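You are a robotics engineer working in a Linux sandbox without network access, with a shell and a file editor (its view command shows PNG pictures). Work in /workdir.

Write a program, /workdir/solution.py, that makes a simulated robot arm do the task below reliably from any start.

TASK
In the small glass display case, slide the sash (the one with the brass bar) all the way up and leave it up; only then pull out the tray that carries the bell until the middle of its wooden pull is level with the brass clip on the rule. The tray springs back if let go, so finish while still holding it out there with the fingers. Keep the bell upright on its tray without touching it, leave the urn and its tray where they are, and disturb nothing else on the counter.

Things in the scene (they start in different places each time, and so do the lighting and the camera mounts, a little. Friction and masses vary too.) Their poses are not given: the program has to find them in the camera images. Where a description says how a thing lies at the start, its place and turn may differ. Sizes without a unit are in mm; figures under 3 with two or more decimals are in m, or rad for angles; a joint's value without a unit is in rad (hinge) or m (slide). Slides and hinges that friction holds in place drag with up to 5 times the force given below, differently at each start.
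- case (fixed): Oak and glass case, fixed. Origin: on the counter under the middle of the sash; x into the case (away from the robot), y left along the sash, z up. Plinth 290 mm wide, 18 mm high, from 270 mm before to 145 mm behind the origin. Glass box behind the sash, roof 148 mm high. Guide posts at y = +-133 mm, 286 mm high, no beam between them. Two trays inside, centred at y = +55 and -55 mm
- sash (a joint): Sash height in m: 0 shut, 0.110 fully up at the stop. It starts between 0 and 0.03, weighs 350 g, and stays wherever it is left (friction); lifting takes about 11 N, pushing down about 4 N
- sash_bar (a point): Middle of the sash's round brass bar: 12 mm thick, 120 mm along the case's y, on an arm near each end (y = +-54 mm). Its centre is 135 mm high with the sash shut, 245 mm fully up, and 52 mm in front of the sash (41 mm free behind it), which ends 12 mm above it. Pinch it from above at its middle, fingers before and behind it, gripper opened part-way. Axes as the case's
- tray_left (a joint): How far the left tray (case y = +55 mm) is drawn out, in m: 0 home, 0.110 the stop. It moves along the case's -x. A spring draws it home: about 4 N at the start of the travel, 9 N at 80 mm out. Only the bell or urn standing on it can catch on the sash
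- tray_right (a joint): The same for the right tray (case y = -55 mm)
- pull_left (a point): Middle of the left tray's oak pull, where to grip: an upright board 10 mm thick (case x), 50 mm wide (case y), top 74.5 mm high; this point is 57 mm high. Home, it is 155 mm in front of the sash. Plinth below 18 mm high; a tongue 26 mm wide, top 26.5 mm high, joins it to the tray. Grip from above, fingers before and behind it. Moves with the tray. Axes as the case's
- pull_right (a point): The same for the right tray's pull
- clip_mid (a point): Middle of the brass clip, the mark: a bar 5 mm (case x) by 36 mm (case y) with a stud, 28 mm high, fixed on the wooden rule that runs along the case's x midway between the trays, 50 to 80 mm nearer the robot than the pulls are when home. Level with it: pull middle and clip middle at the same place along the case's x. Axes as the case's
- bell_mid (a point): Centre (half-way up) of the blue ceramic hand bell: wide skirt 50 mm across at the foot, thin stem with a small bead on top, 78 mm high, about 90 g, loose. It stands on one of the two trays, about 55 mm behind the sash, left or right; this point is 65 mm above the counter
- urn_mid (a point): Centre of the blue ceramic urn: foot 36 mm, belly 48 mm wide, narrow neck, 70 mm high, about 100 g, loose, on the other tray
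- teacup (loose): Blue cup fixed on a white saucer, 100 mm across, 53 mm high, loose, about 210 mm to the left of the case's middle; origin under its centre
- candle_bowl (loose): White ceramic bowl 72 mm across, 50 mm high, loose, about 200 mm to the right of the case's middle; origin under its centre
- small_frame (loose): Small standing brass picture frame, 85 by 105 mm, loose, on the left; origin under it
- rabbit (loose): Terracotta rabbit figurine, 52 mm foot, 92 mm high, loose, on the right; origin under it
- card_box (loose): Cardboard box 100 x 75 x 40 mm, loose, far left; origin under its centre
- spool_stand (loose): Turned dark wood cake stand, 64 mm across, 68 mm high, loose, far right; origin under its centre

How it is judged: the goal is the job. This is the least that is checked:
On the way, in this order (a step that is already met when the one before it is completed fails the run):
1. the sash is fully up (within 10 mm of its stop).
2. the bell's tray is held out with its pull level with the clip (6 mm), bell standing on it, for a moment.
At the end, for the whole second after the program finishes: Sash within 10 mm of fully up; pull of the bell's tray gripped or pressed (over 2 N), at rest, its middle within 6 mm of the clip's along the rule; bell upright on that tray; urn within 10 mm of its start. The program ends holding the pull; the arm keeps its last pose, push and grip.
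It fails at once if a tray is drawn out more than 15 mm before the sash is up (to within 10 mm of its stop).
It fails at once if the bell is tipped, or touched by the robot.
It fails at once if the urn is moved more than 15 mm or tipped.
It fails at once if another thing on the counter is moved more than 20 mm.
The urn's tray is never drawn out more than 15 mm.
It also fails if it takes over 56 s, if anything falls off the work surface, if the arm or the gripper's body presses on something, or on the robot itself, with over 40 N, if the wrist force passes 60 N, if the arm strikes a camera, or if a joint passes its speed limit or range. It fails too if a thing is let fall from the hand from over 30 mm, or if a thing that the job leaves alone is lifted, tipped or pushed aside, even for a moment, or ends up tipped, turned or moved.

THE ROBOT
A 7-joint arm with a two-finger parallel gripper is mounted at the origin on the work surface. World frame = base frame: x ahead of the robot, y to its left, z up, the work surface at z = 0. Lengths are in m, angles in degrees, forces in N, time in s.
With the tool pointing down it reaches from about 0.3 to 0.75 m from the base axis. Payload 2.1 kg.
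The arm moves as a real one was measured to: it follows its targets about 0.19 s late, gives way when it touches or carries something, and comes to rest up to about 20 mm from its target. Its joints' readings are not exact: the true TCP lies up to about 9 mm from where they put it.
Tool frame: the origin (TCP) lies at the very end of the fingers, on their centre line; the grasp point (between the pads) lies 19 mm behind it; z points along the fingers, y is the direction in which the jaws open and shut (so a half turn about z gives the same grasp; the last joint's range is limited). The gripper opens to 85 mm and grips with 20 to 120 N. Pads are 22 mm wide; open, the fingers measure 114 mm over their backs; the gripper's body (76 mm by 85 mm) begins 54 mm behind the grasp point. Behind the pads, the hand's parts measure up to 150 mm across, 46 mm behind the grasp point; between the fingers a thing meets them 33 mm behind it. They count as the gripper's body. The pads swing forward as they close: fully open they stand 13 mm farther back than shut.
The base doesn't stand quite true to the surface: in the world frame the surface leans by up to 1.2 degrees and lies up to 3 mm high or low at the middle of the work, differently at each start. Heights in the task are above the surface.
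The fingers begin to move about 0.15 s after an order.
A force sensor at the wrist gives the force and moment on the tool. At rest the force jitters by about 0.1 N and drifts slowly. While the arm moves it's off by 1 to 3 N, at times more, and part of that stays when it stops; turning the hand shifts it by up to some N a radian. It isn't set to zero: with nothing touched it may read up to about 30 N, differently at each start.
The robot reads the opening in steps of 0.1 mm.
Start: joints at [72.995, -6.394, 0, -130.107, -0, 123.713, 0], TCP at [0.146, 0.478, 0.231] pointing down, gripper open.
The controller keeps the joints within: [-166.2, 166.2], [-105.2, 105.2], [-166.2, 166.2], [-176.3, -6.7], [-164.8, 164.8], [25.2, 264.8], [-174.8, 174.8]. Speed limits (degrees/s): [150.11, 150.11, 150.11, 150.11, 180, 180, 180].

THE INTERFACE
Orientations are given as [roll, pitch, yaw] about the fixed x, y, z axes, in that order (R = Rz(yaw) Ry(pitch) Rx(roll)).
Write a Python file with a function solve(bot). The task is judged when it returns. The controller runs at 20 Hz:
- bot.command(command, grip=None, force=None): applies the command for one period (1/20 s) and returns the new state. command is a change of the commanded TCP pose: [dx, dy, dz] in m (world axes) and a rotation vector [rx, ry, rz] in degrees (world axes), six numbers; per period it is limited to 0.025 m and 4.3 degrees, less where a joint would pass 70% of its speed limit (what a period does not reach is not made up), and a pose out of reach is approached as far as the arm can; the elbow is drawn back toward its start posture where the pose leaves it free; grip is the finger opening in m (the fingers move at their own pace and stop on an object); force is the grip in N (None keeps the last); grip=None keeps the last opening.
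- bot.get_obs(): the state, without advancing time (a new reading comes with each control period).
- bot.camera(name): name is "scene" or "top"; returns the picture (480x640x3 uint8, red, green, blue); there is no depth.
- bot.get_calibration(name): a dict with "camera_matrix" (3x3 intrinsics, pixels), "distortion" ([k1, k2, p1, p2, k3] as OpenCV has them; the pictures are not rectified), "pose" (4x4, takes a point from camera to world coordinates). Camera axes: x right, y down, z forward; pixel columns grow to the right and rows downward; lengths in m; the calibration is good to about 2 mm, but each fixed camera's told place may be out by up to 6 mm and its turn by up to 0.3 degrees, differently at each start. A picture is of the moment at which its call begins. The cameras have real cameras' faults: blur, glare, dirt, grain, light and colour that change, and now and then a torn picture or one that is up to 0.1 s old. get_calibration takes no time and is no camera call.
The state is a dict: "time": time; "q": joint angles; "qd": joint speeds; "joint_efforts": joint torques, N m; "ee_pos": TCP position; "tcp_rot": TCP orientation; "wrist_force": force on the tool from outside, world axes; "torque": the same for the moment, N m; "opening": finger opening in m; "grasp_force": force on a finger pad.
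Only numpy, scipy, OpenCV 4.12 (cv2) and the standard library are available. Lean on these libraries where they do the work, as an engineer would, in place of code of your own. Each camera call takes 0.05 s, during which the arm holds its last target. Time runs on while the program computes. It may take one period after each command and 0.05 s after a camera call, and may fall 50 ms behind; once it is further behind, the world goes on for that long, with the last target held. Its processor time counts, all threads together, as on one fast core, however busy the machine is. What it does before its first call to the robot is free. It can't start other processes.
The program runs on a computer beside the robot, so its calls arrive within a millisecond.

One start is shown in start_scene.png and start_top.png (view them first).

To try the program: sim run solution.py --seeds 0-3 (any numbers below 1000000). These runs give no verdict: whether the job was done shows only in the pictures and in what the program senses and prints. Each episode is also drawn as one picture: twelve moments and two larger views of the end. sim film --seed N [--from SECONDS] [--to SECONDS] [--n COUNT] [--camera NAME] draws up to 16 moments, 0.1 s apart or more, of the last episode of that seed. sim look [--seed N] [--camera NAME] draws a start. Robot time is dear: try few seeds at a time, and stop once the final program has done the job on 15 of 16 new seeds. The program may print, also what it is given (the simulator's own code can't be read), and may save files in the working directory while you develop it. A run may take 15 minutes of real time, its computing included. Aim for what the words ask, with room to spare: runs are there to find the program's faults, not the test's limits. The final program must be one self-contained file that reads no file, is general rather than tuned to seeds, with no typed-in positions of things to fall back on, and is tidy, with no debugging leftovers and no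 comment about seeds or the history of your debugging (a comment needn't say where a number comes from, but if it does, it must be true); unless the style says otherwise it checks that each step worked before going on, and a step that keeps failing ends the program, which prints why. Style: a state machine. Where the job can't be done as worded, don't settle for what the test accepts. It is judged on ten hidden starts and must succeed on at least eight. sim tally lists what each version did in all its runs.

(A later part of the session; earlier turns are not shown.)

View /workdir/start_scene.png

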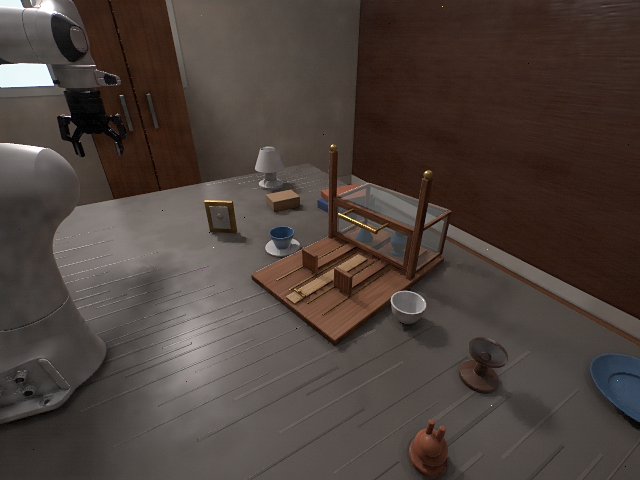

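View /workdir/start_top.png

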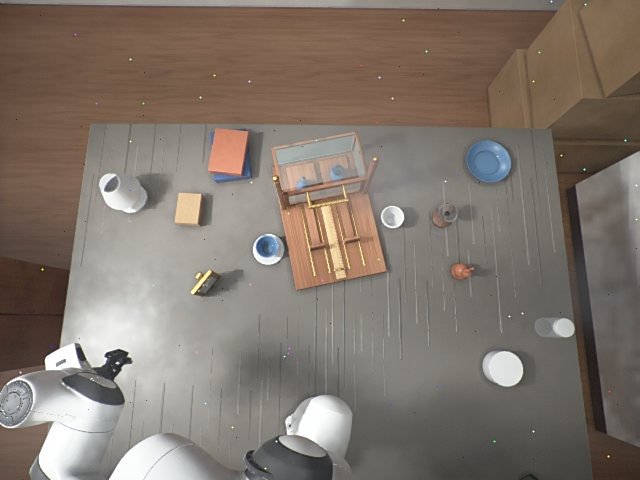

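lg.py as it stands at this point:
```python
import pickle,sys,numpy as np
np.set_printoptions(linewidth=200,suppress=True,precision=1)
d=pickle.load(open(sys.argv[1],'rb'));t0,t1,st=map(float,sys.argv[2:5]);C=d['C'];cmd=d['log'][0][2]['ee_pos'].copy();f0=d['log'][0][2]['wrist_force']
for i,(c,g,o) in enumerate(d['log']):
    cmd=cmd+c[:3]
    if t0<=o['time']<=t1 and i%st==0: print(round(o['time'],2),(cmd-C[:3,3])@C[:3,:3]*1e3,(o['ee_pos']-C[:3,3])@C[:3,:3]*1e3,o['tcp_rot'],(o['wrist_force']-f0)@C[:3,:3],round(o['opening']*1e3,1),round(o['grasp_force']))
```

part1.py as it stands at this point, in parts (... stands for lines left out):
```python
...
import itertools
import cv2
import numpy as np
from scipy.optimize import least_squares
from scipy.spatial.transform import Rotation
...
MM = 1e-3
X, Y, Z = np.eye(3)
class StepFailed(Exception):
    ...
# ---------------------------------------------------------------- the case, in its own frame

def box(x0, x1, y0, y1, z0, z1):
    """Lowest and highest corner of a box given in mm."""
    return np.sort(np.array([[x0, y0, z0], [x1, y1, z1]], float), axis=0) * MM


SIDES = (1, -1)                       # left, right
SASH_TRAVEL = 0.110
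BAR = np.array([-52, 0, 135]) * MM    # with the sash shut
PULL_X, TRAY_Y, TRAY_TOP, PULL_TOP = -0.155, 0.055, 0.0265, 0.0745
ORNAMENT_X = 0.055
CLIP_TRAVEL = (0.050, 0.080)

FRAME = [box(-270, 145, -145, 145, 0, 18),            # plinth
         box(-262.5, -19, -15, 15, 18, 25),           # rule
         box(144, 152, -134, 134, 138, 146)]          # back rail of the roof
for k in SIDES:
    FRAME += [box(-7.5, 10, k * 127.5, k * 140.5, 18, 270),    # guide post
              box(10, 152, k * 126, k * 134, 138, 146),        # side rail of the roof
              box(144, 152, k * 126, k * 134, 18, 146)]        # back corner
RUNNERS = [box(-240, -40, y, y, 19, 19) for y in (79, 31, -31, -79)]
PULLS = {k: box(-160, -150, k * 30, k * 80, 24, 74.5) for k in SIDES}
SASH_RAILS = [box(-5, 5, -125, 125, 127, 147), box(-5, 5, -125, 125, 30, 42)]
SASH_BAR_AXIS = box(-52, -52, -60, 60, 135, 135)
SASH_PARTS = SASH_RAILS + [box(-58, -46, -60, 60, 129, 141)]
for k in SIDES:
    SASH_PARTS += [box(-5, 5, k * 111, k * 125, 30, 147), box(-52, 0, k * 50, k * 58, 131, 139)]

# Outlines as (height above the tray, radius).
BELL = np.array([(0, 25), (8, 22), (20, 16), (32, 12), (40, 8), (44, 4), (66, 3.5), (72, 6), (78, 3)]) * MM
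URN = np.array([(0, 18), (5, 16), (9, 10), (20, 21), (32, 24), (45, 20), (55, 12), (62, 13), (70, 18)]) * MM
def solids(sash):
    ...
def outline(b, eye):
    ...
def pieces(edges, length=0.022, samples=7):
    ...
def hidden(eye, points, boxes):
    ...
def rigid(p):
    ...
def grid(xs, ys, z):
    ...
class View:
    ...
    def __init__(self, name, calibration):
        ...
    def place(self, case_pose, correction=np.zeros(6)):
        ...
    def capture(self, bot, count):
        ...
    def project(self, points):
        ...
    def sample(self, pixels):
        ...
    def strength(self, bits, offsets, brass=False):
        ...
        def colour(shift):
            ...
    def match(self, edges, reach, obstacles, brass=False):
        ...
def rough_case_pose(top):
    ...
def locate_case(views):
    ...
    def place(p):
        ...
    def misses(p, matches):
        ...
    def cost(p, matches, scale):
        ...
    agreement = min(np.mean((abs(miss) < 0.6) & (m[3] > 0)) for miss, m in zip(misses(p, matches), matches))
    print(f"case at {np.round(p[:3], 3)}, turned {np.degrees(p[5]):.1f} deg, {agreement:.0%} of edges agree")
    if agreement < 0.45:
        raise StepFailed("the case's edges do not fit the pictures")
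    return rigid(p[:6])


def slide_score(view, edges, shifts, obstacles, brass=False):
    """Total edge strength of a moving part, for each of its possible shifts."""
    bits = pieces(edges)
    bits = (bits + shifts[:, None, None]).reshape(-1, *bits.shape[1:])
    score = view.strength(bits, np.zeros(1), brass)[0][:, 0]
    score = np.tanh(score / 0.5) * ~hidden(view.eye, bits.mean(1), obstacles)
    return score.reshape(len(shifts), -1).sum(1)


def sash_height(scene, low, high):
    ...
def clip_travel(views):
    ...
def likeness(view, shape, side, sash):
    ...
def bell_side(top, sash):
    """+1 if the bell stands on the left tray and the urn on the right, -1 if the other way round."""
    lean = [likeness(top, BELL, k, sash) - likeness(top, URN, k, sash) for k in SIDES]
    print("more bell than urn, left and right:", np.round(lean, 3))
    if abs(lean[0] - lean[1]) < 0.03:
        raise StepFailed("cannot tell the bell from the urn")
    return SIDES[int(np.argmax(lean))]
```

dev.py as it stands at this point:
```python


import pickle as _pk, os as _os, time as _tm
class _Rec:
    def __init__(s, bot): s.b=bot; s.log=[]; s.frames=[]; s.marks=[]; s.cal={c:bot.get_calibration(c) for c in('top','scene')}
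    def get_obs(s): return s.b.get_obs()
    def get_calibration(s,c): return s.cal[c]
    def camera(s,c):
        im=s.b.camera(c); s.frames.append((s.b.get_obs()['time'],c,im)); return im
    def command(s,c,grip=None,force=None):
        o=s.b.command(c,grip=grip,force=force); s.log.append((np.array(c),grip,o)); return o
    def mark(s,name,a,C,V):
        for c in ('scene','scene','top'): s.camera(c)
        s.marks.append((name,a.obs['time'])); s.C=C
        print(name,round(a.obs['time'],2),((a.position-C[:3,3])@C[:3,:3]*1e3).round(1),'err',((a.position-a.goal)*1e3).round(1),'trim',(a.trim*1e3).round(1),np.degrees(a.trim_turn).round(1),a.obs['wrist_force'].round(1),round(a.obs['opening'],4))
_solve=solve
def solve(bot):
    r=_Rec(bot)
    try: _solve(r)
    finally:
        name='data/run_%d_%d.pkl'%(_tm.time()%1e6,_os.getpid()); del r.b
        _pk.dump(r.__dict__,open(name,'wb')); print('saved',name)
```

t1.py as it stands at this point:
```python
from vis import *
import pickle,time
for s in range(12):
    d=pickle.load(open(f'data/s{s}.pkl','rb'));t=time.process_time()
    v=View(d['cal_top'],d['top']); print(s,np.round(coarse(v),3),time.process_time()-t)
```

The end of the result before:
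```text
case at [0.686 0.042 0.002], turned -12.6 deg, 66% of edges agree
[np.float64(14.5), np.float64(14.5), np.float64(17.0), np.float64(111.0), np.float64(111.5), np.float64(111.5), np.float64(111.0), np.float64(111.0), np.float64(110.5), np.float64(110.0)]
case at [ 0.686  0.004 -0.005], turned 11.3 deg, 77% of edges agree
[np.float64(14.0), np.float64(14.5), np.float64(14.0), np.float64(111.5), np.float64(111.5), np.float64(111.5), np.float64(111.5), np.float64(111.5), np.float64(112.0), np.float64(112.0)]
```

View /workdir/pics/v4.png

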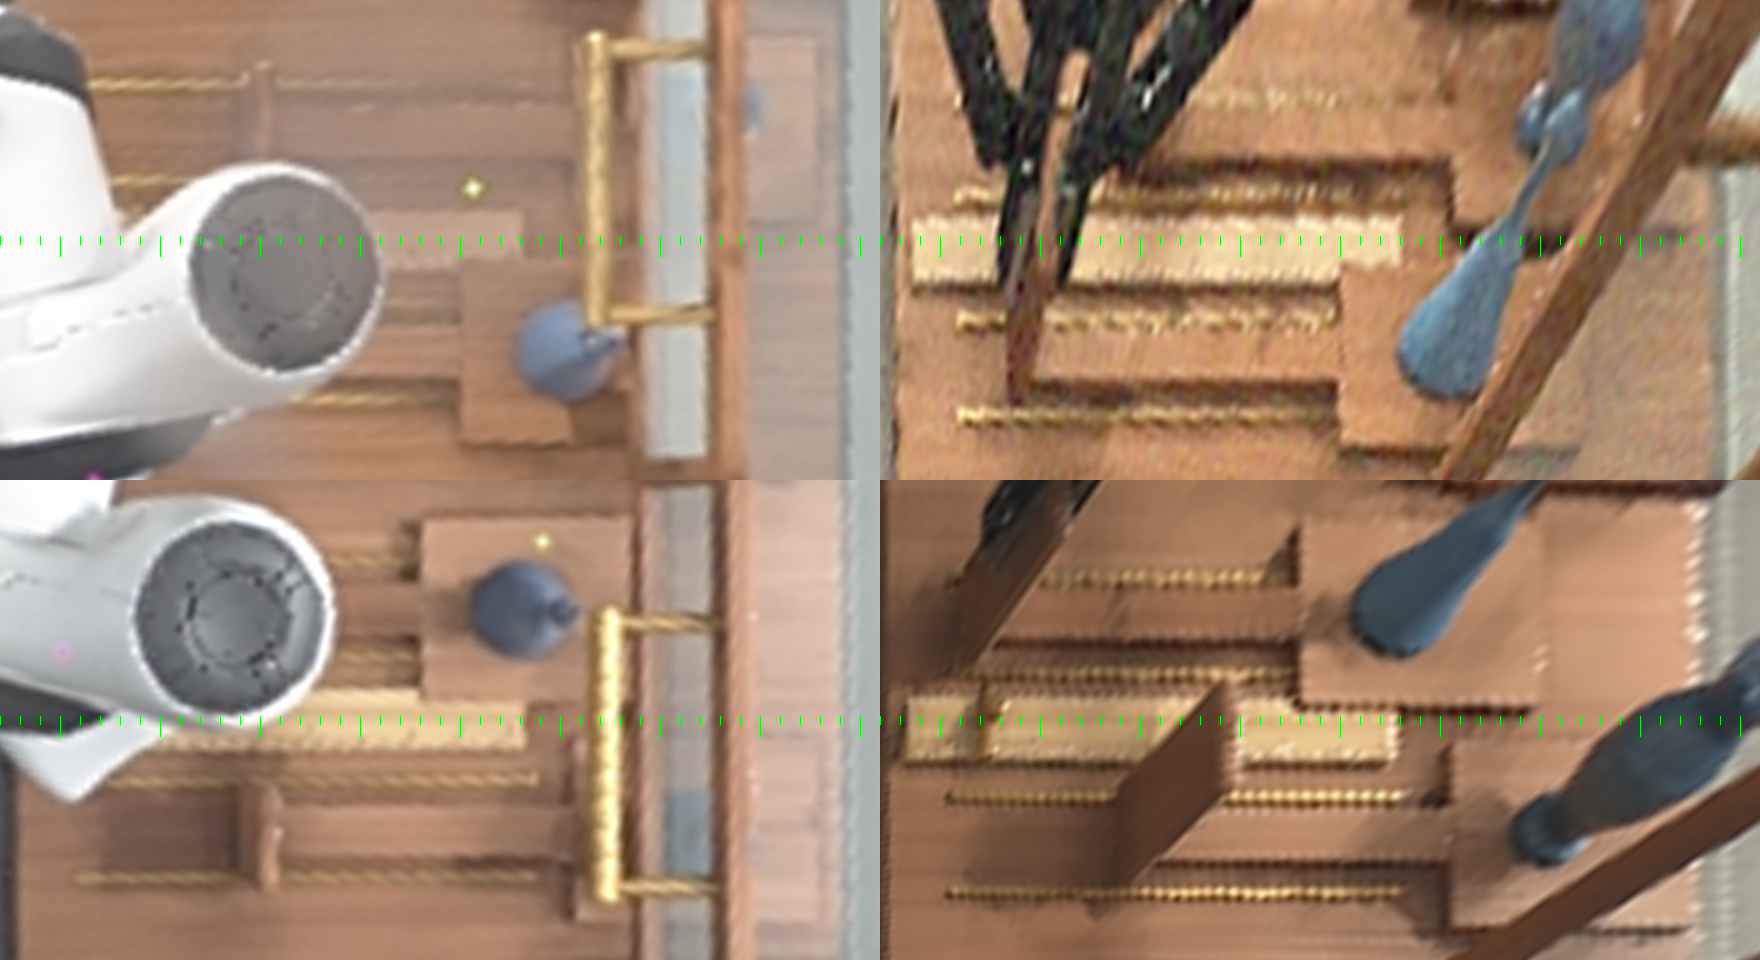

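```bash
cd /workdir; python3 - <<'E'
s=open('part1.py').read()
s=s[:s.index('def slide_score')]
s=s.replace("ORNAMENT_X = 0.055\n","TRAY_FRONT, ORNAMENT_X = 0.006, 0.055  # with the tray home\n").replace("PULL_X, TRAY_Y, TRAY_TOP, PULL_TOP = -0.155, 0.055, 0.0265, 0.0745","PULL_X, PULL_TOP = -0.155, 0.0745\nTRAY_Y, TRAY_TOP = 0.055, 0.0265")
s=s.replace("BAR = np.array([-52, 0, 135]) * MM    # with","BAR = np.array([-52, 0, 135]) * MM     # with").replace("SIDES = (1, -1)                       #","SIDES = (1, -1)                        #")
s=s.replace("box(-5, 5, -125, 125, 127, 147), box(-5, 5, -125, 125, 30, 42)","box(-5, 5, -125, 125, 128, 148), box(-5, 5, -125, 125, 31, 43)")
s+='''def sash_height(scene):
    """Height of the sash: where its rails and its brass bar best match the picture."""
    heights = np.arange(-0.005, SASH_TRAVEL + 0.008, 0.5 * MM)
    rails = [e for b in SASH_RAILS for e in outline(b, scene.eye - SASH_TRAVEL / 2 * Z)]
    total = np.zeros(len(heights))
    for edges, brass, weight in ((rails, False, 1), ([SASH_BAR_AXIS], True, 2)):
        bits = pieces(edges)
        bits = (bits + heights[:, None, None, None] * Z).reshape(-1, *bits.shape[1:])
        score = np.tanh(scene.strength(bits, np.zeros(1), brass)[0][:, 0] / 0.5)
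        score *= ~hidden(scene.eye, bits.mean(1), FRAME)
        total += weight * score.reshape(len(heights), -1).sum(1)
    return heights[total.argmax()]


def clip_travel(views):
    """How far the clip lies from the pulls' home: the narrow mark across the plain rule."""
    step, gap = 0.25 * MM, 26
    margin = 0.003 + gap * step
    travel = np.arange(CLIP_TRAVEL[0] - margin, CLIP_TRAVEL[1] + margin, step)
    scores = []
    for view in views:
        strip = view.sample(view.project(grid(PULL_X - travel, np.arange(-11, 12) * MM, 0.028)))
        here, before, behind = strip[gap:-gap], strip[:-2 * gap], strip[2 * gap:]
        unlike = here - np.clip(here, np.minimum(before, behind), np.maximum(before, behind))
        score = np.linalg.norm(unlike * [0.6, 1, 1], axis=-1).mean(1)
        scores.append(cv2.GaussianBlur(score[None], (0, 0), 1.5 * MM / step)[0])
    travel = travel[gap:-gap]
    each = np.array([travel[s.argmax()] for s in scores])
    print(f"clip {np.round(each / MM, 1)} mm out, by each camera")
    if np.ptp(each) < 0.004:
        return each.mean()
    total = sum(s / np.median(s) for s in scores)
    if total.max() < 2 * np.median(total):
        raise StepFailed("the clip does not stand out on the rule")
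    return travel[total.argmax()]


def tray_travel(view, side, expected):
    """How far a tray is out: its front edge is a step from shade to lit wood."""
    step, gap = 0.25 * MM, 6
    travel = expected + np.arange(-60, 61) * step
    beside_tongue = side * TRAY_Y + np.r_[-43:-15, 16:44] * MM
    light = view.sample(view.project(grid(TRAY_FRONT - travel, beside_tongue, TRAY_TOP)))[..., 0]
    rise = np.tanh((light[:-2 * gap] - light[2 * gap:]) / 0.3).mean(1)
    return travel[gap:-gap][rise.argmax()]


def likeness(view, shape, side, sash, travel=0.0):
    """Best correlation of the blue patch on a tray with the silhouette of a turned shape."""
    cell, play = 1.5 * MM, 4
    centre = np.array([ORNAMENT_X - travel, side * TRAY_Y, 0.065])
    toward = (view.eye - centre) / np.linalg.norm(view.eye - centre)
    across = np.cross(Z, toward) / np.hypot(*toward[:2])
    points = centre + grid(np.arange(-25, 26) * cell, np.arange(-32, 33) * cell, 0) @ [
        across, np.cross(toward, across), toward]
    padded = [b + 1.5 * MM * np.array([[-1], [1]]) for b in solids(sash)[2:]]
    seen = ~hidden(view.eye, points + 0.02 * toward, padded)
    if seen.mean() < 0.2:
        return 0.0
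    blue = -view.sample(view.project(points))[..., 1]
    ray = (view.eye - points) / (view.eye - points)[..., 2:]
    inside = np.zeros(blue.shape, bool)
    for height in np.linspace(0, shape[-1, 0], 40):
        cut = points + ray * (TRAY_TOP + height - points[..., 2:]) - centre
        inside |= np.hypot(cut[..., 0], cut[..., 1]) < np.interp(height, *shape.T)
    model = cv2.GaussianBlur(np.float32(inside), (0, 0), 1.5)
    shifted = np.array([np.roll(model, shift, (0, 1))[seen]
                        for shift in itertools.product(range(-play, play + 1), repeat=2)])
    return cv2.matchTemplate(shifted, blue[seen][None], cv2.TM_CCOEFF_NORMED).max()


def bell_is_left(view, sash):
    """Evidence for bell left and urn right; negative if they stand the other way round."""
    return sum(k * (likeness(view, BELL, k, sash) - likeness(view, URN, k, sash)) for k in SIDES)
'''
open('part1.py','w').write(s)
E
cat > part2.py <<'E'


# ---------------------------------------------------------------- moving

PERIOD = 0.05
LAG = 4                     # periods by which the arm follows its target
FREE = np.eye(3)            # directions in which a position error is trimmed away
HELD = np.zeros((3, 3))


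class Arm:
    """Leads the soft arm along smooth paths, and slowly trims away its sag and friction."""

    def __init__(self, bot):
        self.bot = bot
        self.obs = bot.get_obs()
        self.sent, self.sent_turn = self.position, self.turn
        self.trim, self.trim_turn = np.zeros(3), np.zeros(3)
        self.goal_turn = self.turn
        self.opening = self.squeeze = None
        self.restart()
        self.tare()

    @property
    def position(self):
        return np.array(self.obs["ee_pos"])

    @property
    def turn(self):
        return Rotation.from_euler("xyz", self.obs["tcp_rot"], degrees=True)

    @property
    def force(self):
        return self.obs["wrist_force"] - self.idle_force

    def tare(self):
        self.idle_force = np.array(self.obs["wrist_force"])

    def restart(self):
        """Take the present position as the goal, without changing the push."""
        self.goal = self.position
        self.trim = self.sent - self.goal
        self.past = [(self.goal, self.goal_turn)] * LAG

    def tick(self, trimmed, gain=0.1):
        due, due_turn = self.past.pop(0)
        self.past.append((self.goal, self.goal_turn))
        self.trim = np.clip(self.trim + gain * trimmed @ (due - self.position), -0.05, 0.05)
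        if trimmed is FREE:
            self.trim_turn = np.clip(self.trim_turn + gain * (due_turn * self.turn.inv()).as_rotvec(), -0.1, 0.1)
        target, target_turn = self.goal + self.trim, Rotation.from_rotvec(self.trim_turn) * self.goal_turn
        command = np.r_[target - self.sent, (target_turn * self.sent_turn.inv()).as_rotvec(degrees=True)]
        self.sent, self.sent_turn = target, target_turn
        self.obs = self.bot.command(command, grip=self.opening, force=self.squeeze)

    def wait(self, seconds, trimmed=HELD):
        for _ in range(round(seconds / PERIOD)):
            self.tick(trimmed)

    def move(self, goal, speed, turn=None, trimmed=FREE, force_limit=np.inf):
        """Go straight to goal at a mean speed.  False if stopped by the force limit."""
        start, start_turn = self.goal, self.goal_turn
        swing = np.zeros(3) if turn is None else (turn * start_turn.inv()).as_rotvec()
        seconds = max(np.linalg.norm(goal - start) / speed, np.linalg.norm(swing) / 0.85, 0.5)
        gain = 0.1 if speed < 0.1 else 0.04
        for t in np.linspace(0, 1, round(seconds / PERIOD) + 1)[1:]:
            s = t * t * (3 - 2 * t)
            self.goal, self.goal_turn = start + s * (goal - start), Rotation.from_rotvec(s * swing) * start_turn
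            self.tick(trimmed, gain)
            if np.linalg.norm(self.force) > force_limit:
                return False
        return True

    def settle(self, tolerance, trimmed=FREE, seconds=1.5, force_limit=np.inf):
        """Wait until the goal is reached and held.  False if stopped by the force limit."""
        calm = 0
        for _ in range(round(seconds / PERIOD)):
            self.tick(trimmed)
            if np.linalg.norm(self.force) > force_limit:
                return False
            calm = calm + 1 if np.linalg.norm(trimmed @ (self.goal - self.position)) < tolerance else 0
            if calm > LAG:
                break
        return True

    def grip(self, opening, squeeze=None):
        self.opening, self.squeeze = opening, squeeze
        self.wait(0.7)

    def holding(self):
        """Whether the fingers are shut on something as thick as the bar or a pull."""
        return 0.005 < self.obs["opening"] < 0.016 and self.obs["grasp_force"] > 10


# ---------------------------------------------------------------- the job

BAR_OPENING, PULL_OPENING = 0.038, 0.050
BAR_DEPTH, PULL_DEPTH = 0.018, 0.026    # fingertips below the bar's axis, below the pull's top
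SAFE_HEIGHT = 0.34                      # fingertips clear of the guide posts
BUMP_FORCE, LIFT_FORCE, DRAW_FORCE = 10, 50, 30
RETRY_SHIFTS = (0, -0.008, 0.008)       # aim along the case's x on each try at a grip
TRIES = len(RETRY_SHIFTS)
TIME_LIMIT = 54


class Job:
    """Each state is a method that returns the next state's name, or raises StepFailed."""

    RECOVERY = {"survey": "survey", "reach_case": "reach_case", "grip_bar": "grip_bar",
                "lift_sash": "grip_bar", "choose_tray": "choose_tray", "grip_pull": "grip_pull",
                "draw_tray": "draw_tray", "check_tray": "draw_tray"}

    def __init__(self, bot):
        self.bot = bot
        self.top, self.scene = self.views = [View(name, bot.get_calibration(name)) for name in ("top", "scene")]
        self.arm = Arm(bot)
        self.failures = dict.fromkeys(self.RECOVERY, 0)
        self.offset = np.zeros(3)       # where the arm feels things, less where the cameras see them

    def run(self):
        state = "survey"
        while state != "done":
            if self.bot.get_obs()["time"] > TIME_LIMIT:
                print(f"giving up: out of time before {state}")
                return
            try:
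                state = getattr(self, state)()
            except StepFailed as why:
                self.failures[state] += 1
                print(f"{state} failed: {why}")
                if self.failures[state] == TRIES:
                    print(f"giving up: {state} failed {TRIES} times")
                    return
                state = self.RECOVERY[state]
        print("done: the sash is up and the bell's tray is held at the clip")

    def world(self, point):
        return self.case[:3, :3] @ (point + self.offset) + self.case[:3, 3]

    def pinch(self, point, clearance, opening, squeeze, shift):
        """Come down on a point of the case with the fingers before and behind it, and shut them."""
        arm, aim = self.arm, point + shift * X
        above = self.world(aim + clearance * Z)
        arm.opening = opening
        arm.move(above, 0.14)
        arm.settle(0.003)
        arm.tare()
        clear = arm.move(self.world(aim), 0.04, force_limit=BUMP_FORCE) and arm.settle(0.003, force_limit=BUMP_FORCE)
        if clear:
            arm.tare()
            arm.grip(0, squeeze)
        if not (clear and arm.holding()):
            arm.opening = opening
            arm.move(above, 0.06, trimmed=HELD)
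            raise StepFailed("the fingers shut on nothing" if clear else "the fingers met something on the way down")
        arm.restart()
        self.offset[0] += (arm.position - self.world(point)) @ self.inward

    def survey(self):
        """Find the case, the sash's height and the clip while the arm is out of the way."""
        for view in self.views:
            view.capture(self.bot, 8)
        self.case = locate_case(self.views)
        self.inward, self.up = self.case[:3, 0], self.case[:3, 2]
        self.sash = sash_height(self.scene)
        print(f"sash {self.sash / MM:.1f} mm up")
        if self.sash > 0.04:
            raise StepFailed("the sash is not seen near its shut position")
        self.clip = self.travel = clip_travel(self.views)
        self.left_evidence = bell_is_left(self.top, self.sash)
        return "reach_case"

    def reach_case(self):
        """Swing over the case, turning the hand so that the wrist's bulge faces away from it."""
        arm = self.arm
        arm.opening = BAR_OPENING
        working = Rotation.from_matrix(self.case[:3, :3]) * Rotation.from_euler("xz", [180, -90], degrees=True)
        swing = working.as_euler("xyz")[2] - arm.goal_turn.as_euler("xyz")[2]
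        goal = self.world(np.array([BAR[0], 0, SAFE_HEIGHT]))
        halfway = np.r_[(arm.goal + goal)[:2] / 2, goal[2]]
        arm.move(halfway, 0.2, Rotation.from_rotvec(swing / 2 * Z) * arm.goal_turn)
        arm.move(goal, 0.2, working)
        arm.wait(0.2, FREE)
        if np.linalg.norm(arm.position - goal) > 0.03:
            raise StepFailed("the hand did not arrive over the case")
        return "grip_bar"

    def grip_bar(self):
        self.pinch(BAR + (self.sash - BAR_DEPTH) * Z, BAR_DEPTH + 0.03, BAR_OPENING, 100,
                   RETRY_SHIFTS[self.failures["grip_bar"]])
        return "lift_sash"

    def lift_sash(self):
        """Draw the sash up until it stalls at its stop, let go, and see that it stays there."""
        arm, start = self.arm, self.arm.position
        remaining, risen = SASH_TRAVEL - self.sash, [0.0]
        while arm.holding() and np.linalg.norm(arm.force) < LIFT_FORCE:
            arm.goal = arm.goal + 0.03 * PERIOD * self.up
            arm.tick(HELD)
            risen.append((arm.position - start) @ self.up)
            stalled = len(risen) > 7 and risen[-1] - risen[-7] < 0.5 * MM
            if risen[-1] > remaining + (-0.005 if stalled else 0.015) or (arm.goal - start) @ self.up > 0.25:
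                break
        pull = np.linalg.norm(arm.force)
        arm.move(arm.position + 0.003 * self.up, 0.07, trimmed=HELD)
        arm.wait(0.2)
        arm.grip(BAR_OPENING)
        arm.move(arm.goal + (BAR_DEPTH + 0.045) * self.up, 0.07)
        self.scene.capture(self.bot, 5)
        self.sash = sash_height(self.scene)
        print(f"sash lifted by {risen[-1] / MM:.1f} mm with {pull:.0f} N, seen {self.sash / MM:.1f} mm up")
        if self.sash < SASH_TRAVEL - 0.004:
            raise StepFailed("the sash is not at its stop")
        return "choose_tray"

    def choose_tray(self):
        """Add the side view, clear now that the sash is up, to the first view from above."""
        self.scene.capture(self.bot, 5)
        from_side = bell_is_left(self.scene, self.sash)
        evidence = self.left_evidence + 0.5 * from_side
        print(f"bell on the left: {self.left_evidence:+.2f} from above, {from_side:+.2f} from the side")
        if abs(evidence) < 0.03:
            raise StepFailed("cannot tell the bell from the urn")
        self.side = 1 if evidence > 0 else -1
        self.arm.move(self.world(np.array([PULL_X - 0.025, self.side * TRAY_Y, 0.28])), 0.14)
        return "grip_pull"

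    def grip_pull(self):
        """Take the pull and seat the tray at home, the zero from which its travel is measured."""
        arm = self.arm
        self.pinch(np.array([PULL_X, self.side * TRAY_Y, PULL_TOP - PULL_DEPTH]), PULL_DEPTH + 0.025,
                   PULL_OPENING, 60, RETRY_SHIFTS[self.failures["grip_pull"]])
        rest = arm.goal
        arm.move(rest + 0.008 * self.inward, 0.02, trimmed=HELD)
        arm.wait(0.2)
        arm.move(rest, 0.02, trimmed=HELD)
        self.home = arm.position
        arm.restart()
        return "draw_tray"

    def drawn(self):
        return (self.home - self.arm.position) @ self.inward

    def draw_tray(self):
        """Draw the tray out gently, stiff along its runners and yielding across them."""
        arm, along = self.arm, np.outer(self.inward, self.inward)
        if not arm.holding():
            raise StepFailed("the pull is no longer between the fingers")
        free = (arm.move(self.home - self.travel * self.inward, 0.022, trimmed=along, force_limit=DRAW_FORCE)
                and arm.settle(0.7 * MM, along, 3, DRAW_FORCE))
        if not free:
            arm.move(arm.position, 0.022, trimmed=HELD)
            raise StepFailed("the tray resists too much")
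        arm.wait(0.5)
        if abs(self.drawn() - self.travel) > 0.002:
            raise StepFailed(f"the tray stopped {self.drawn() / MM:.1f} mm out, not {self.travel / MM:.1f}")
        return "check_tray"

    def check_tray(self):
        """See the tray at the clip with the bell standing on it, and feel it at rest in the hand."""
        before = self.drawn()
        for view in self.views:
            view.capture(self.bot, 5)
        seen = np.array([tray_travel(view, self.side, self.clip) for view in self.views])
        bell = max(likeness(view, BELL, self.side, self.sash, self.clip) for view in self.views)
        self.arm.tick(HELD)
        print(f"clip {self.clip / MM:.1f} mm out; tray {self.drawn() / MM:.1f} mm by the arm, "
              f"{np.round(seen / MM, 1)} by each camera; bell likeness {bell:.2f}")
        miss = seen - self.clip
        if abs(miss).min() > 0.003:
            if np.ptp(seen) < 0.003:
                self.travel = self.drawn() - miss.mean()
            raise StepFailed("the tray is not seen level with the clip")
        if bell < 0.5:
            raise StepFailed("the bell is not seen standing on its tray")
        if not self.arm.holding() or abs(self.drawn() - before) > 0.5 * MM:
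            raise StepFailed("the pull is not held at rest")
        return "done"


def solve(bot):
    Job(bot).run()
E
cat > dev.py <<'E'


import pickle as _pk, os as _os, time as _tm
class _Rec:
    def __init__(s, bot): s.b=bot; s.log=[]; s.frames=[]; s.cal={c:bot.get_calibration(c) for c in('top','scene')}
    def get_obs(s): return s.b.get_obs()
    def get_calibration(s,c): return s.cal[c]
    def camera(s,c):
        im=s.b.camera(c); s.frames.append((s.b.get_obs()['time'],c,im)); return im
    def command(s,c,grip=None,force=None):
        o=s.b.command(c,grip=grip,force=force); s.log.append((np.array(c),grip,o)); return o
def solve(bot):
    r=_Rec(bot); j=Job(r)
    try: j.run()
    finally:
        r.C=j.case; r.side=getattr(j,'side',0); print('offset',j.offset.round(4),'force',j.arm.force@j.case[:3,:3])
        name='data/run_%d_%d.pkl'%(_tm.time()%1e6,_os.getpid()); del r.b
        _pk.dump(r.__dict__,open(name,'wb')); print('saved',name)
E
cat > t5.py <<'E'
from part1 import *
import pickle,time,sys
class B:
    def __init__(s,d): s.d={c:list(d[c]) for c in('top','scene')}
    def camera(s,c): return s.d[c].pop(0)
for s in range(12):
    d=pickle.load(open(f'data/s{s}.pkl','rb')); b=B(d); t=time.process_time()
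    V=[View(c,d['cal_'+c]) for c in('top','scene')]
    for v in V: v.capture(b,8)
    locate_case(V); t1=time.process_time(); h=sash_height(V[1]); c=clip_travel(V); k=[bell_is_left(v,h) for v in V]
    print('--',s,round(h*1e3,1),round(c*1e3,1),np.round(k,2),t1-t,time.process_time()-t1)
E
OMP_NUM_THREADS=1 python3 t5.py | grep -e --
```

```text
-- 0 13.5 56.3 [-0.2  -0.36] 0.542289327 0.15785419199999995
-- 1 12.5 75.5 [0.18 0.5 ] 0.5469322410000002 0.15477668899999997
-- 2 18.5 62.0 [-0.13 -0.59] 0.5280170260000001 0.14823495399999986
-- 3 19.5 79.0 [-0.2  -0.42] 0.4989536939999999 0.1285449380000001
-- 4 27.0 62.5 [0.16 0.41] 0.47076172199999977 0.12487755599999995
-- 5 15.5 81.1 [-0.11 -0.48] 0.4752676459999998 0.13818597599999993
-- 6 6.5 49.6 [-0.21 -0.16] 0.527105175 0.14008886799999942
-- 7 24.0 72.0 [0.14 0.37] 0.5235679830000004 0.1456562219999995
-- 8 17.0 55.3 [-0.13 -0.34] 0.5248757830000006 0.12829157899999988
-- 9 22.0 61.4 [-0.19 -0.41] 0.5182592480000006 0.13772519599999988
-- 10 23.0 64.6 [0.22 0.39] 0.4993606040000005 0.1403793879999995
-- 11 14.0 76.4 [0.15 0.49] 0.5114381530000003 0.13989533800000054
```

```bash
cd /workdir; cat part1.py part2.py > solution.py; cat solution.py dev.py > try.py; sim run try.py --seeds 2,6,9,11
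```

```text
seed 2: ran (33.17 s, 0.72 s of it while the program computed)
  peaks (forces smoothed over 0.04 s; joint_speed as a share of its limit): {'wrist_N': 26.75, 'joint_speed': 0.31}
  printed:
    case at [0.678 0.007 0.001], turned -10.7 deg, 77% of edges agree
    sash 18.5 mm up
    clip [62.  62.5] mm out, by each camera
    sash lifted by 90.5 mm with 26 N, seen 109.5 mm up
    bell on the left: -0.13 from above, -0.58 from the side
    clip 62.3 mm out; tray 63.0 mm by the arm, [60. 61.] by each camera; bell likeness 0.92
    done: the sash is up and the bell's tray is held at the clip
    offset [0.0023 0.     0.    ] force [ 7.51038522  1.53633384 -1.75239728]
    saved data/run_219870_16252.pkl
seed 6: ran (33.87 s, 0.68 s of it while the program computed)
  peaks (forces smoothed over 0.04 s; joint_speed as a share of its limit): {'wrist_N': 26.34, 'joint_speed': 0.28}
  printed:
    case at [0.63  0.05  0.001], turned -3.1 deg, 58% of edges agree
    sash 6.5 mm up
    clip [48.8 50.3] mm out, by each camera
    sash lifted by 104.6 mm with 25 N, seen 111.0 mm up
    bell on the left: -0.21 from above, -0.67 from the side
    clip 49.5 mm out; tray 50.6 mm by the arm, [49.3 51. ] by each camera; bell likeness 0.81
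    done: the sash is up and the bell's tray is held at the clip
    offset [0.0004 0.     0.    ] force [ 6.13093202  1.59765917 -3.6943325 ]
    saved data/run_219870_16253.pkl
seed 9: ran (34.12 s, 0.77 s of it while the program computed)
  peaks (forces smoothed over 0.04 s; joint_speed as a share of its limit): {'wrist_N': 26.18, 'joint_speed': 0.25}
  printed:
    case at [ 0.653 -0.101 -0.002], turned 6.8 deg, 65% of edges agree
    sash 22.0 mm up
    clip [59.8 63. ] mm out, by each camera
    sash lifted by 89.9 mm with 25 N, seen 112.0 mm up
    bell on the left: -0.18 from above, -0.65 from the side
    clip 61.4 mm out; tray 62.1 mm by the arm, [61.1 61.9] by each camera; bell likeness 0.92
    done: the sash is up and the bell's tray is held at the clip
    offset [-0.004  0.     0.   ] force [ 7.16382833 -0.25647872 -2.12834844]
    saved data/run_219872_16254.pkl
seed 11: ran (31.05 s, 0.75 s of it while the program computed)
  peaks (forces smoothed over 0.04 s; joint_speed as a share of its limit): {'wrist_N': 27.5, 'joint_speed': 0.26}
  printed:
    case at [ 0.661  0.047 -0.004], turned -11.9 deg, 65% of edges agree
    sash 13.5 mm up
    clip [76.8 76. ] mm out, by each camera
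    sash lifted by 95.6 mm with 26 N, seen 110.0 mm up
    bell on the left: +0.16 from above, +0.32 from the side
    clip 76.4 mm out; tray 77.0 mm by the arm, [74.9 74.6] by each camera; bell likeness 0.97
    done: the sash is up and the bell's tray is held at the clip
    offset [0.008 0.    0.   ] force [ 8.4001374  -0.05054481 -0.171457  ]
    saved data/run_219870_16257.pkl
seed 2 drawn, picture: /workdir/pics/film_18_2.png
seed 6 drawn, picture: /workdir/pics/film_18_6.png
seed 9 drawn, picture: /workdir/pics/film_18_9.png
seed 11 drawn, picture: /workdir/pics/film_18_11.png
4 run
```

View /workdir/pics/film_18_11.png

```bash
cd /workdir; python3 lg.py data/run_219870_16257.pkl 6 36 5
```

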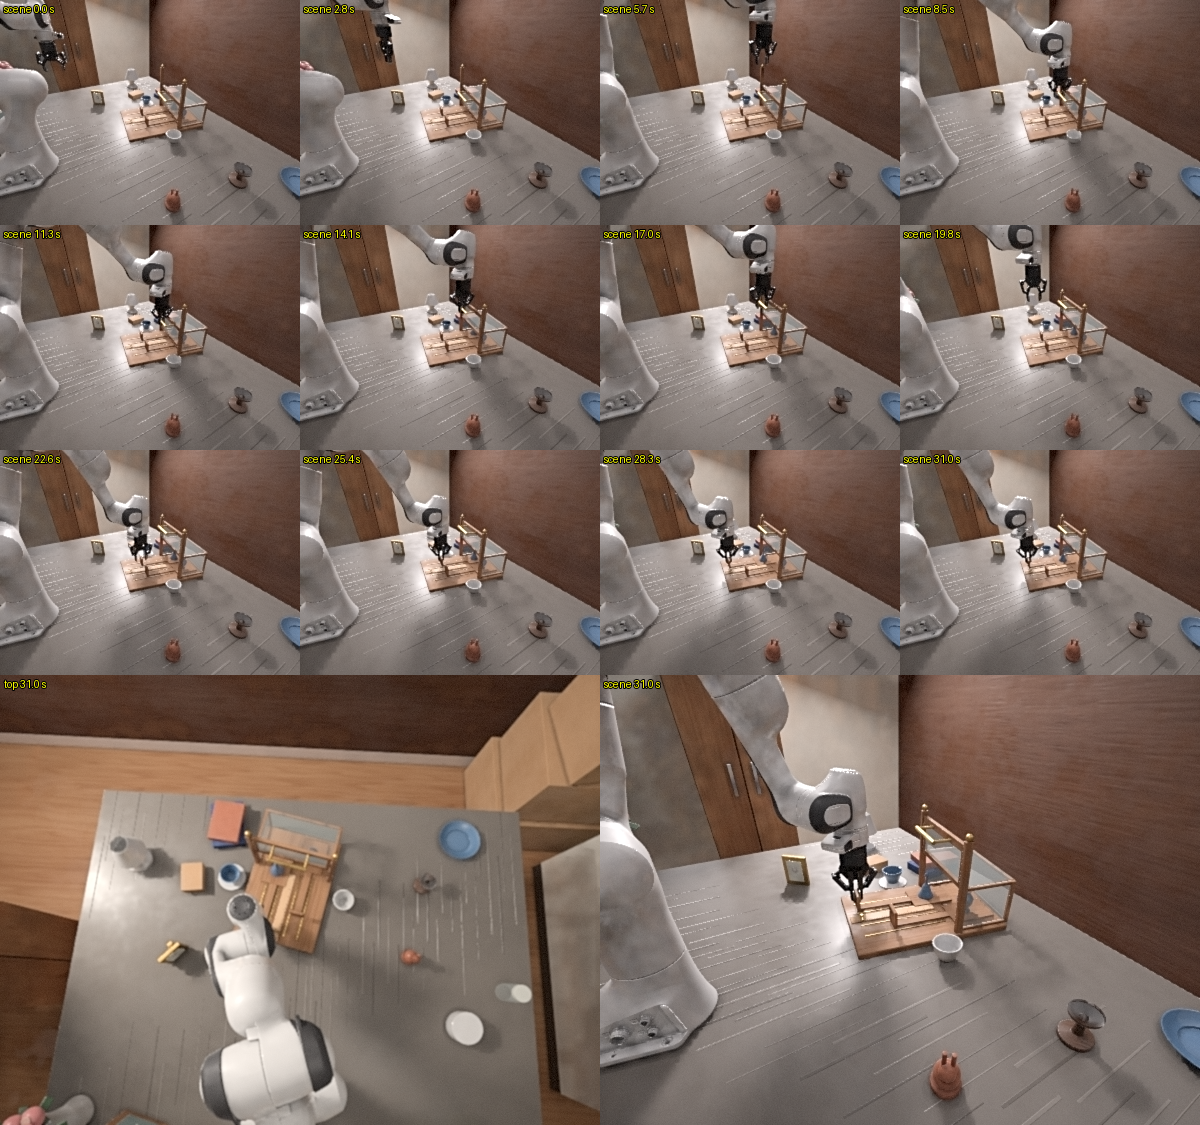

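```text
6.0 [-50.7   2.6 224.1] [-47.1  -0.5 264.4] [ 179.6   -1.4 -103.2] [ 0.2  0.1 -0.5] 38.0 0
6.25 [-51.5   2.7 185.2] [-49.4  -0.3 209.2] [ 179.5   -1.4 -103.3] [ 0. -0. -1.] 38.0 0
6.5 [-52.    2.9 177.5] [-51.6  -0.6 177.1] [ 179.5   -1.3 -103.4] [-0.7  0.3 -1.1] 38.0 0
6.75 [-52.2   3.  179.5] [-50.3   0.5 173.9] [ 179.8   -1.  -103.3] [-0.3  0.4  0.3] 38.0 0
7.0 [-53.5   2.6 181.7] [-48.5   1.4 174.7] [-179.9   -0.7 -102.7] [0.  0.5 0. ] 38.0 0
7.25 [-55.2   1.8 183.2] [-49.1   1.6 176.9] [-179.7   -0.4 -102.3] [0.  0.5 0.1] 38.0 0
7.5 [-56.2   1.  183.6] [-51.2   1.6 178.5] [-179.7   -0.1 -102.1] [-0.   0.2  0.1] 38.0 0
7.75 [-56.3   0.2 179.9] [-52.5   1.7 178.6] [-179.6    0.  -102.1] [0.1 0.1 0.3] 38.0 0
8.0 [-55.9  -0.7 167.6] [-53.9   1.6 174.4] [-179.6    0.2 -102.1] [-0.2  0.2  0.5] 38.0 0
8.25 [-54.3  -1.2 150.4] [-56.7   0.1 164.4] [-179.4    0.1 -102. ] [-0.3  0.   0.3] 38.0 0
8.5 [-51.9  -1.  134.5] [-56.3  -0.7 147.4] [-179.4   -0.2 -101.8] [ 0.1  0.1 -0.4] 38.0 0
8.75 [-50.1  -0.6 128. ] [-54.8  -0.8 131.2] [-179.5   -0.4 -101.7] [-0.3  0.2 -0.3] 38.0 0
9.0 [-48.8  -0.2 129.5] [-54.6  -1.  126.2] [-179.6   -0.5 -101.6] [0.1 0.1 0.3] 38.0 0
9.25 [-47.6   0.3 131.6] [-54.2  -0.8 126.5] [-179.6   -0.5 -101.5] [-0.1 -0.1  0.1] 38.0 0
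9.5 [-46.8   0.6 133.3] [-52.4  -0.3 128.2] [-179.4   -0.4 -101.5] [ 0.1  0.1 -0.2] 38.0 0
9.75 [-46.8   0.6 133.9] [-51.    0.2 129.4] [-179.2   -0.3 -101.4] [-0.3  0.5  0.3] 38.0 0
10.0 [-46.8   0.6 133.9] [-43.5   0.3 130.2] [-178.1   -0.2 -101.4] [-5.7  1.8  6.2] 10.3 61
10.25 [-46.8   0.6 133.9] [-43.8   0.4 130.2] [-178.2   -0.2 -101.4] [ 0.5 -0.2  0.2] 9.4 98
10.5 [-46.8   0.6 138.4] [-43.8   0.4 130.2] [-178.2   -0.2 -101.4] [ 0.4 -0.1  1. ] 9.4 98
10.75 [-46.8   0.6 145.9] [-43.7   0.4 130.3] [-178.2   -0.1 -101.4] [ 0.6 -0.  -2.3] 9.4 97
11.0 [-46.8   0.6 153.4] [-43.7   0.4 130.4] [-178.2   -0.1 -101.3] [ 3.   0.6 -8.2] 9.4 97
11.25 [-46.8   0.6 160.9] [-43.7   0.4 130.6] [-178.2   -0.1 -101.3] [  5.4   1.2 -14.2] 9.4 97
11.5 [-46.8   0.6 168.4] [-43.7   0.4 131.8] [-178.4   -0.2 -101.2] [  5.    1.1 -15.6] 9.4 97
11.75 [-46.8   0.6 175.9] [-43.7   0.2 134.9] [-178.9   -0.3 -101.2] [  3.8   0.4 -15.4] 9.4 97
12.0 [-46.8   0.6 183.4] [-43.9   0.1 139.2] [-179.2   -0.4 -101.2] [  3.    0.5 -15.4] 9.4 97
12.25 [-46.8   0.6 190.9] [-43.9   0.  146.6] [-179.3   -0.4 -101.2] [  2.8   0.2 -15.6] 9.4 97
12.5 [-46.8   0.6 198.4] [-43.9  -0.  154.4] [-179.3   -0.4 -101.2] [  2.5  -0.1 -15.6] 9.4 97
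12.75 [-46.8   0.6 205.9] [-43.9  -0.1 161.7] [-179.4   -0.4 -101.2] [  2.6   0.1 -15.7] 9.4 97
13.0 [-46.8   0.6 213.4] [-43.9  -0.2 169. ] [-179.4   -0.4 -101.2] [  2.3  -0.1 -15.4] 9.4 97
13.25 [-46.8   0.6 220.9] [-43.9  -0.3 176.4] [-179.5   -0.4 -101.2] [  1.8  -0.1 -15.4] 9.4 97
13.5 [-46.8   0.6 228.4] [-43.9  -0.4 183.8] [-179.5   -0.5 -101.2] [  2.3  -0.3 -15.2] 9.4 97
13.75 [-46.8   0.6 235.9] [-44.   -0.5 191.1] [-179.6   -0.5 -101.2] [  2.   -0.3 -15.7] 9.4 97
14.0 [-46.8   0.6 243.4] [-43.9  -0.6 198.5] [-179.6   -0.5 -101.2] [  2.2  -0.1 -15.5] 9.4 97
14.25 [-46.8   0.6 250.9] [-44.   -0.7 205.9] [-179.7   -0.5 -101.2] [  2.   -0.1 -15.5] 9.4 97
14.5 [-46.8   0.6 258.4] [-44.   -0.8 213.3] [-179.7   -0.5 -101.2] [  1.9  -0.6 -15.5] 9.4 97
14.75 [-46.8   0.6 265.9] [-44.   -0.9 220.7] [-179.8   -0.5 -101.2] [  1.6  -0.1 -15.6] 9.4 97
15.0 [-46.8   0.6 273.4] [-44.   -0.9 225.7] [-179.8   -0.5 -101.2] [  5.3   0.9 -21.6] 9.3 100
15.25 [-46.8   0.6 280.9] [-44.   -0.9 225.8] [-179.8   -0.5 -101.2] [  5.7   0.9 -25.5] 9.3 99
15.5 [-46.9   0.3 266.8] [-44.   -0.9 225.8] [-179.8   -0.5 -101.2] [  4.8   0.8 -23.4] 9.3 99
15.75 [-47.   -0.3 242.1] [-44.1  -1.  225.4] [-179.9   -0.5 -101.2] [  3.4   0.5 -12.7] 9.3 100
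16.0 [-47.1  -0.6 232.5] [-44.2  -1.  225. ] [-179.9   -0.5 -101.2] [ 0.5 -0.1 -2.5] 9.3 101
16.25 [-47.1  -0.6 232.5] [-44.2  -1.  225.1] [-179.9   -0.5 -101.2] [ 0.4 -0.2 -2.4] 9.3 102
16.5 [-47.1  -0.6 232.5] [-44.5   0.3 226.1] [-179.8   -0.5 -101.1] [-0.1  0.1  0.2] 37.1 0
16.75 [-47.1  -0.6 232.5] [-44.4   1.  227.6] [-179.6   -0.4 -101. ] [-0.   0.1  0. ] 38.0 0
17.0 [-47.   -1.2 237.5] [-44.4   1.  227.7] [-179.6   -0.4 -101. ] [-0.2  0.3 -0.1] 38.0 0
17.25 [-47.   -2.  260.6] [-43.1   0.8 233.9] [-179.1   -0.2 -101.2] [-0.2 -0.  -0.6] 38.0 0
17.5 [-47.6  -2.9 289.4] [-43.4   0.4 258.6] [-178.6   -0.  -101.5] [0.1 0.  0.2] 38.0 0
17.75 [-47.6  -3.3 303.1] [-44.8  -0.7 289. ] [-178.8   -0.1 -101.7] [ 0.3 -0.   1.3] 38.0 0
18.55 [-67.4   5.5 300. ] [-45.7   0.1 298.1] [-179.    -0.3 -101.9] [ 0.2 -0.3  0.1] 38.0 0
18.8 [-112.9   24.9  294.8] [-65.6  13.6 292.3] [ 179.9   -0.4 -102.1] [ 0.8 -0.3 -0.3] 38.0 0
19.05 [-159.6   44.1  290. ] [-115.3   37.5  289. ] [ 178.7   -0.9 -102.1] [ 0.4  0.8 -0.4] 38.0 0
19.3 [-181.1   52.3  287. ] [-162.    54.6  287.6] [ 179.1   -1.1 -101.9] [-0.4  1.2  0.7] 38.0 0
19.55 [-178.2   51.9  268.2] [-179.    55.   284.1] [ 179.8   -1.1 -101.8] [-0.8 -0.2  0.8] 49.5 0
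19.8 [-170.6   52.   224.1] [-177.5   53.3  261. ] [-179.5   -0.6 -102. ] [0.4 0.3 0.3] 50.0 0
20.05 [-161.5   52.4  170. ] [-170.7   52.2  213.1] [-179.2   -0.5 -102.2] [-0.3 -0.2  0.7] 50.0 0
20.3 [-153.3   53.   122.6] [-162.2   52.2  157.3] [-179.4   -0.5 -102.3] [-0.2 -0.3  0.4] 50.0 0
20.55 [-148.4   53.6   97.9] [-155.9   52.1  112.3] [-179.7   -0.6 -102.3] [-0.   0.2 -0.6] 50.0 0
20.8 [-144.8   55.    98.3] [-154.7   51.4   92.5] [-179.9   -0.7 -102.4] [-0.2  0.3 -0.4] 50.0 0
21.05 [-141.7   56.4  101.3] [-149.4   53.8   96.3] [-179.4   -0.4 -102.4] [-0.3  0.3  0.3] 50.0 0
21.3 [-141.3   56.6  102.1] [-145.7   55.5   99.3] [-179.    -0.3 -102.4] [0.3 0.3 0.3] 50.0 0
21.55 [-141.9   56.3   97.2] [-145.4   55.8   99.6] [-178.9   -0.3 -102.4] [-0.   0.1  0.1] 50.0 0
21.8 [-142.4   56.    83.9] [-147.2   55.    95. ] [-179.4   -0.5 -102.4] [-0.2 -0.1  0.5] 50.0 0
22.05 [-141.5   56.3   67. ] [-149.2   53.8   81.4] [-179.9   -0.8 -102.3] [-0.   0.7  0. ] 50.0 0
22.3 [-140.4   56.8   52.6] [-148.2   54.2   63.6] [-179.8   -0.7 -102.1] [-0.2  0.4 -0.5] 50.0 0
22.55 [-139.8   57.2   46.2] [-147.9   54.4   49.7] [-179.8   -0.6 -102. ] [ 0.2  0.2 -0.3] 50.0 0
22.8 [-139.3   57.4   47.2] [-147.3   54.7   45.4] [-179.7   -0.6 -101.9] [0.1 0.3 0.1] 50.0 0
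23.05 [-139.3   57.4   48.6] [-145.7   55.5   46.5] [-179.5   -0.5 -101.9] [-0.3  0.1  0.2] 50.0 0
23.3 [-139.3   57.4   48.6] [-145.4   55.5   46.7] [-179.5   -0.6 -101.8] [-0.1  0.1 -0.1] 36.8 0
23.55 [-139.3   57.4   48.6] [-146.9   55.5   46.8] [-179.6   -0.8 -101.5] [-5.6 -2.3  2.8] 9.2 62
23.8 [-139.1   57.4   48.6] [-146.9   55.5   46.8] [-179.6   -0.8 -101.5] [-5.9 -1.9  3.3] 9.2 62
24.05 [-134.2   57.4   48.6] [-146.9   55.4   46.8] [-179.6   -0.8 -101.5] [-6.1 -1.5  3.5] 9.2 62
24.3 [-131.3   57.4   48.6] [-146.8   55.4   46.8] [-179.6   -0.8 -101.5] [-7.2 -0.8  3.2] 9.2 62
24.55 [-132.2   57.4   48.6] [-146.8   55.4   46.8] [-179.6   -0.8 -101.5] [-7.2 -0.8  3. ] 9.2 62
24.8 [-137.6   57.4   48.6] [-146.9   55.4   46.8] [-179.6   -0.8 -101.5] [-6.7 -1.5  3. ] 9.2 62
25.05 [-139.5   57.4   48.6] [-146.9   55.4   46.8] [-179.6   -0.8 -101.4] [-6.3 -2.1  3. ] 9.2 62
25.3 [-141.6   57.4   48.6] [-146.9   55.4   46.8] [-179.6   -0.9 -101.4] [-5.9 -2.2  3.2] 9.2 62
25.55 [-146.4   57.4   48.6] [-147.    55.4   46.8] [-179.5   -0.9 -101.4] [-4.7 -2.6  4.1] 9.2 62
25.8 [-154.4   57.4   48.6] [-147.1   55.4   46.7] [-179.4   -0.9 -101.4] [-0.8 -2.1  3. ] 9.2 62
26.05 [-166.3   57.4   48.6] [-147.3   55.6   46.7] [-178.9   -0.7 -101.3] [ 4.2 -1.5  2.4] 9.2 62
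26.3 [-181.    57.4   48.6] [-155.1   55.8   46.6] [-178.8   -0.6 -101. ] [ 4.9 -1.4  2.4] 9.2 62
26.55 [-194.5   57.4   48.6] [-168.6   56.    46.6] [-178.8   -0.6 -101.1] [ 5.4 -1.1  1.7] 9.2 62
26.8 [-205.6   57.4   48.6] [-180.9   56.2   46.6] [-178.8   -0.5 -101.1] [ 6.4 -0.7  1.7] 9.2 62
27.05 [-215.    57.4   48.6] [-190.8   56.3   46.5] [-178.8   -0.5 -101.1] [ 6.6 -0.8  1.1] 9.2 62
27.3 [-223.3   57.4   48.6] [-199.1   56.4   46.5] [-178.8   -0.4 -101.1] [ 7.3 -0.7  0.8] 9.2 61
27.55 [-230.7   57.4   48.6] [-206.6   56.5   46.5] [-178.7   -0.4 -101.1] [ 7.6 -0.4  0.2] 9.2 61
27.8 [-236.7   57.4   48.6] [-213.2   56.6   46.4] [-178.7   -0.4 -101.1] [ 7.8 -0.3  0.5] 9.2 61
28.05 [-240.9   57.4   48.6] [-218.5   56.7   46.4] [-178.7   -0.3 -101.1] [ 8.  -0.1  0.1] 9.2 61
28.3 [-243.1   57.4   48.6] [-222.1   56.7   46.4] [-178.7   -0.3 -101.1] [8.3 0.  0.3] 9.2 61
28.55 [-243.2   57.4   48.6] [-223.7   56.8   46.4] [-178.7   -0.3 -101.1] [ 8.   0.1 -0.1] 9.2 61
28.8 [-243.1   57.4   48.6] [-223.9   56.8   46.4] [-178.7   -0.3 -101.1] [ 8.2  0.1 -0.1] 9.2 61
29.05 [-243.1   57.4   48.6] [-223.9   56.8   46.4] [-178.7   -0.3 -101.1] [ 8.2 -0.  -0.1] 9.2 61
```

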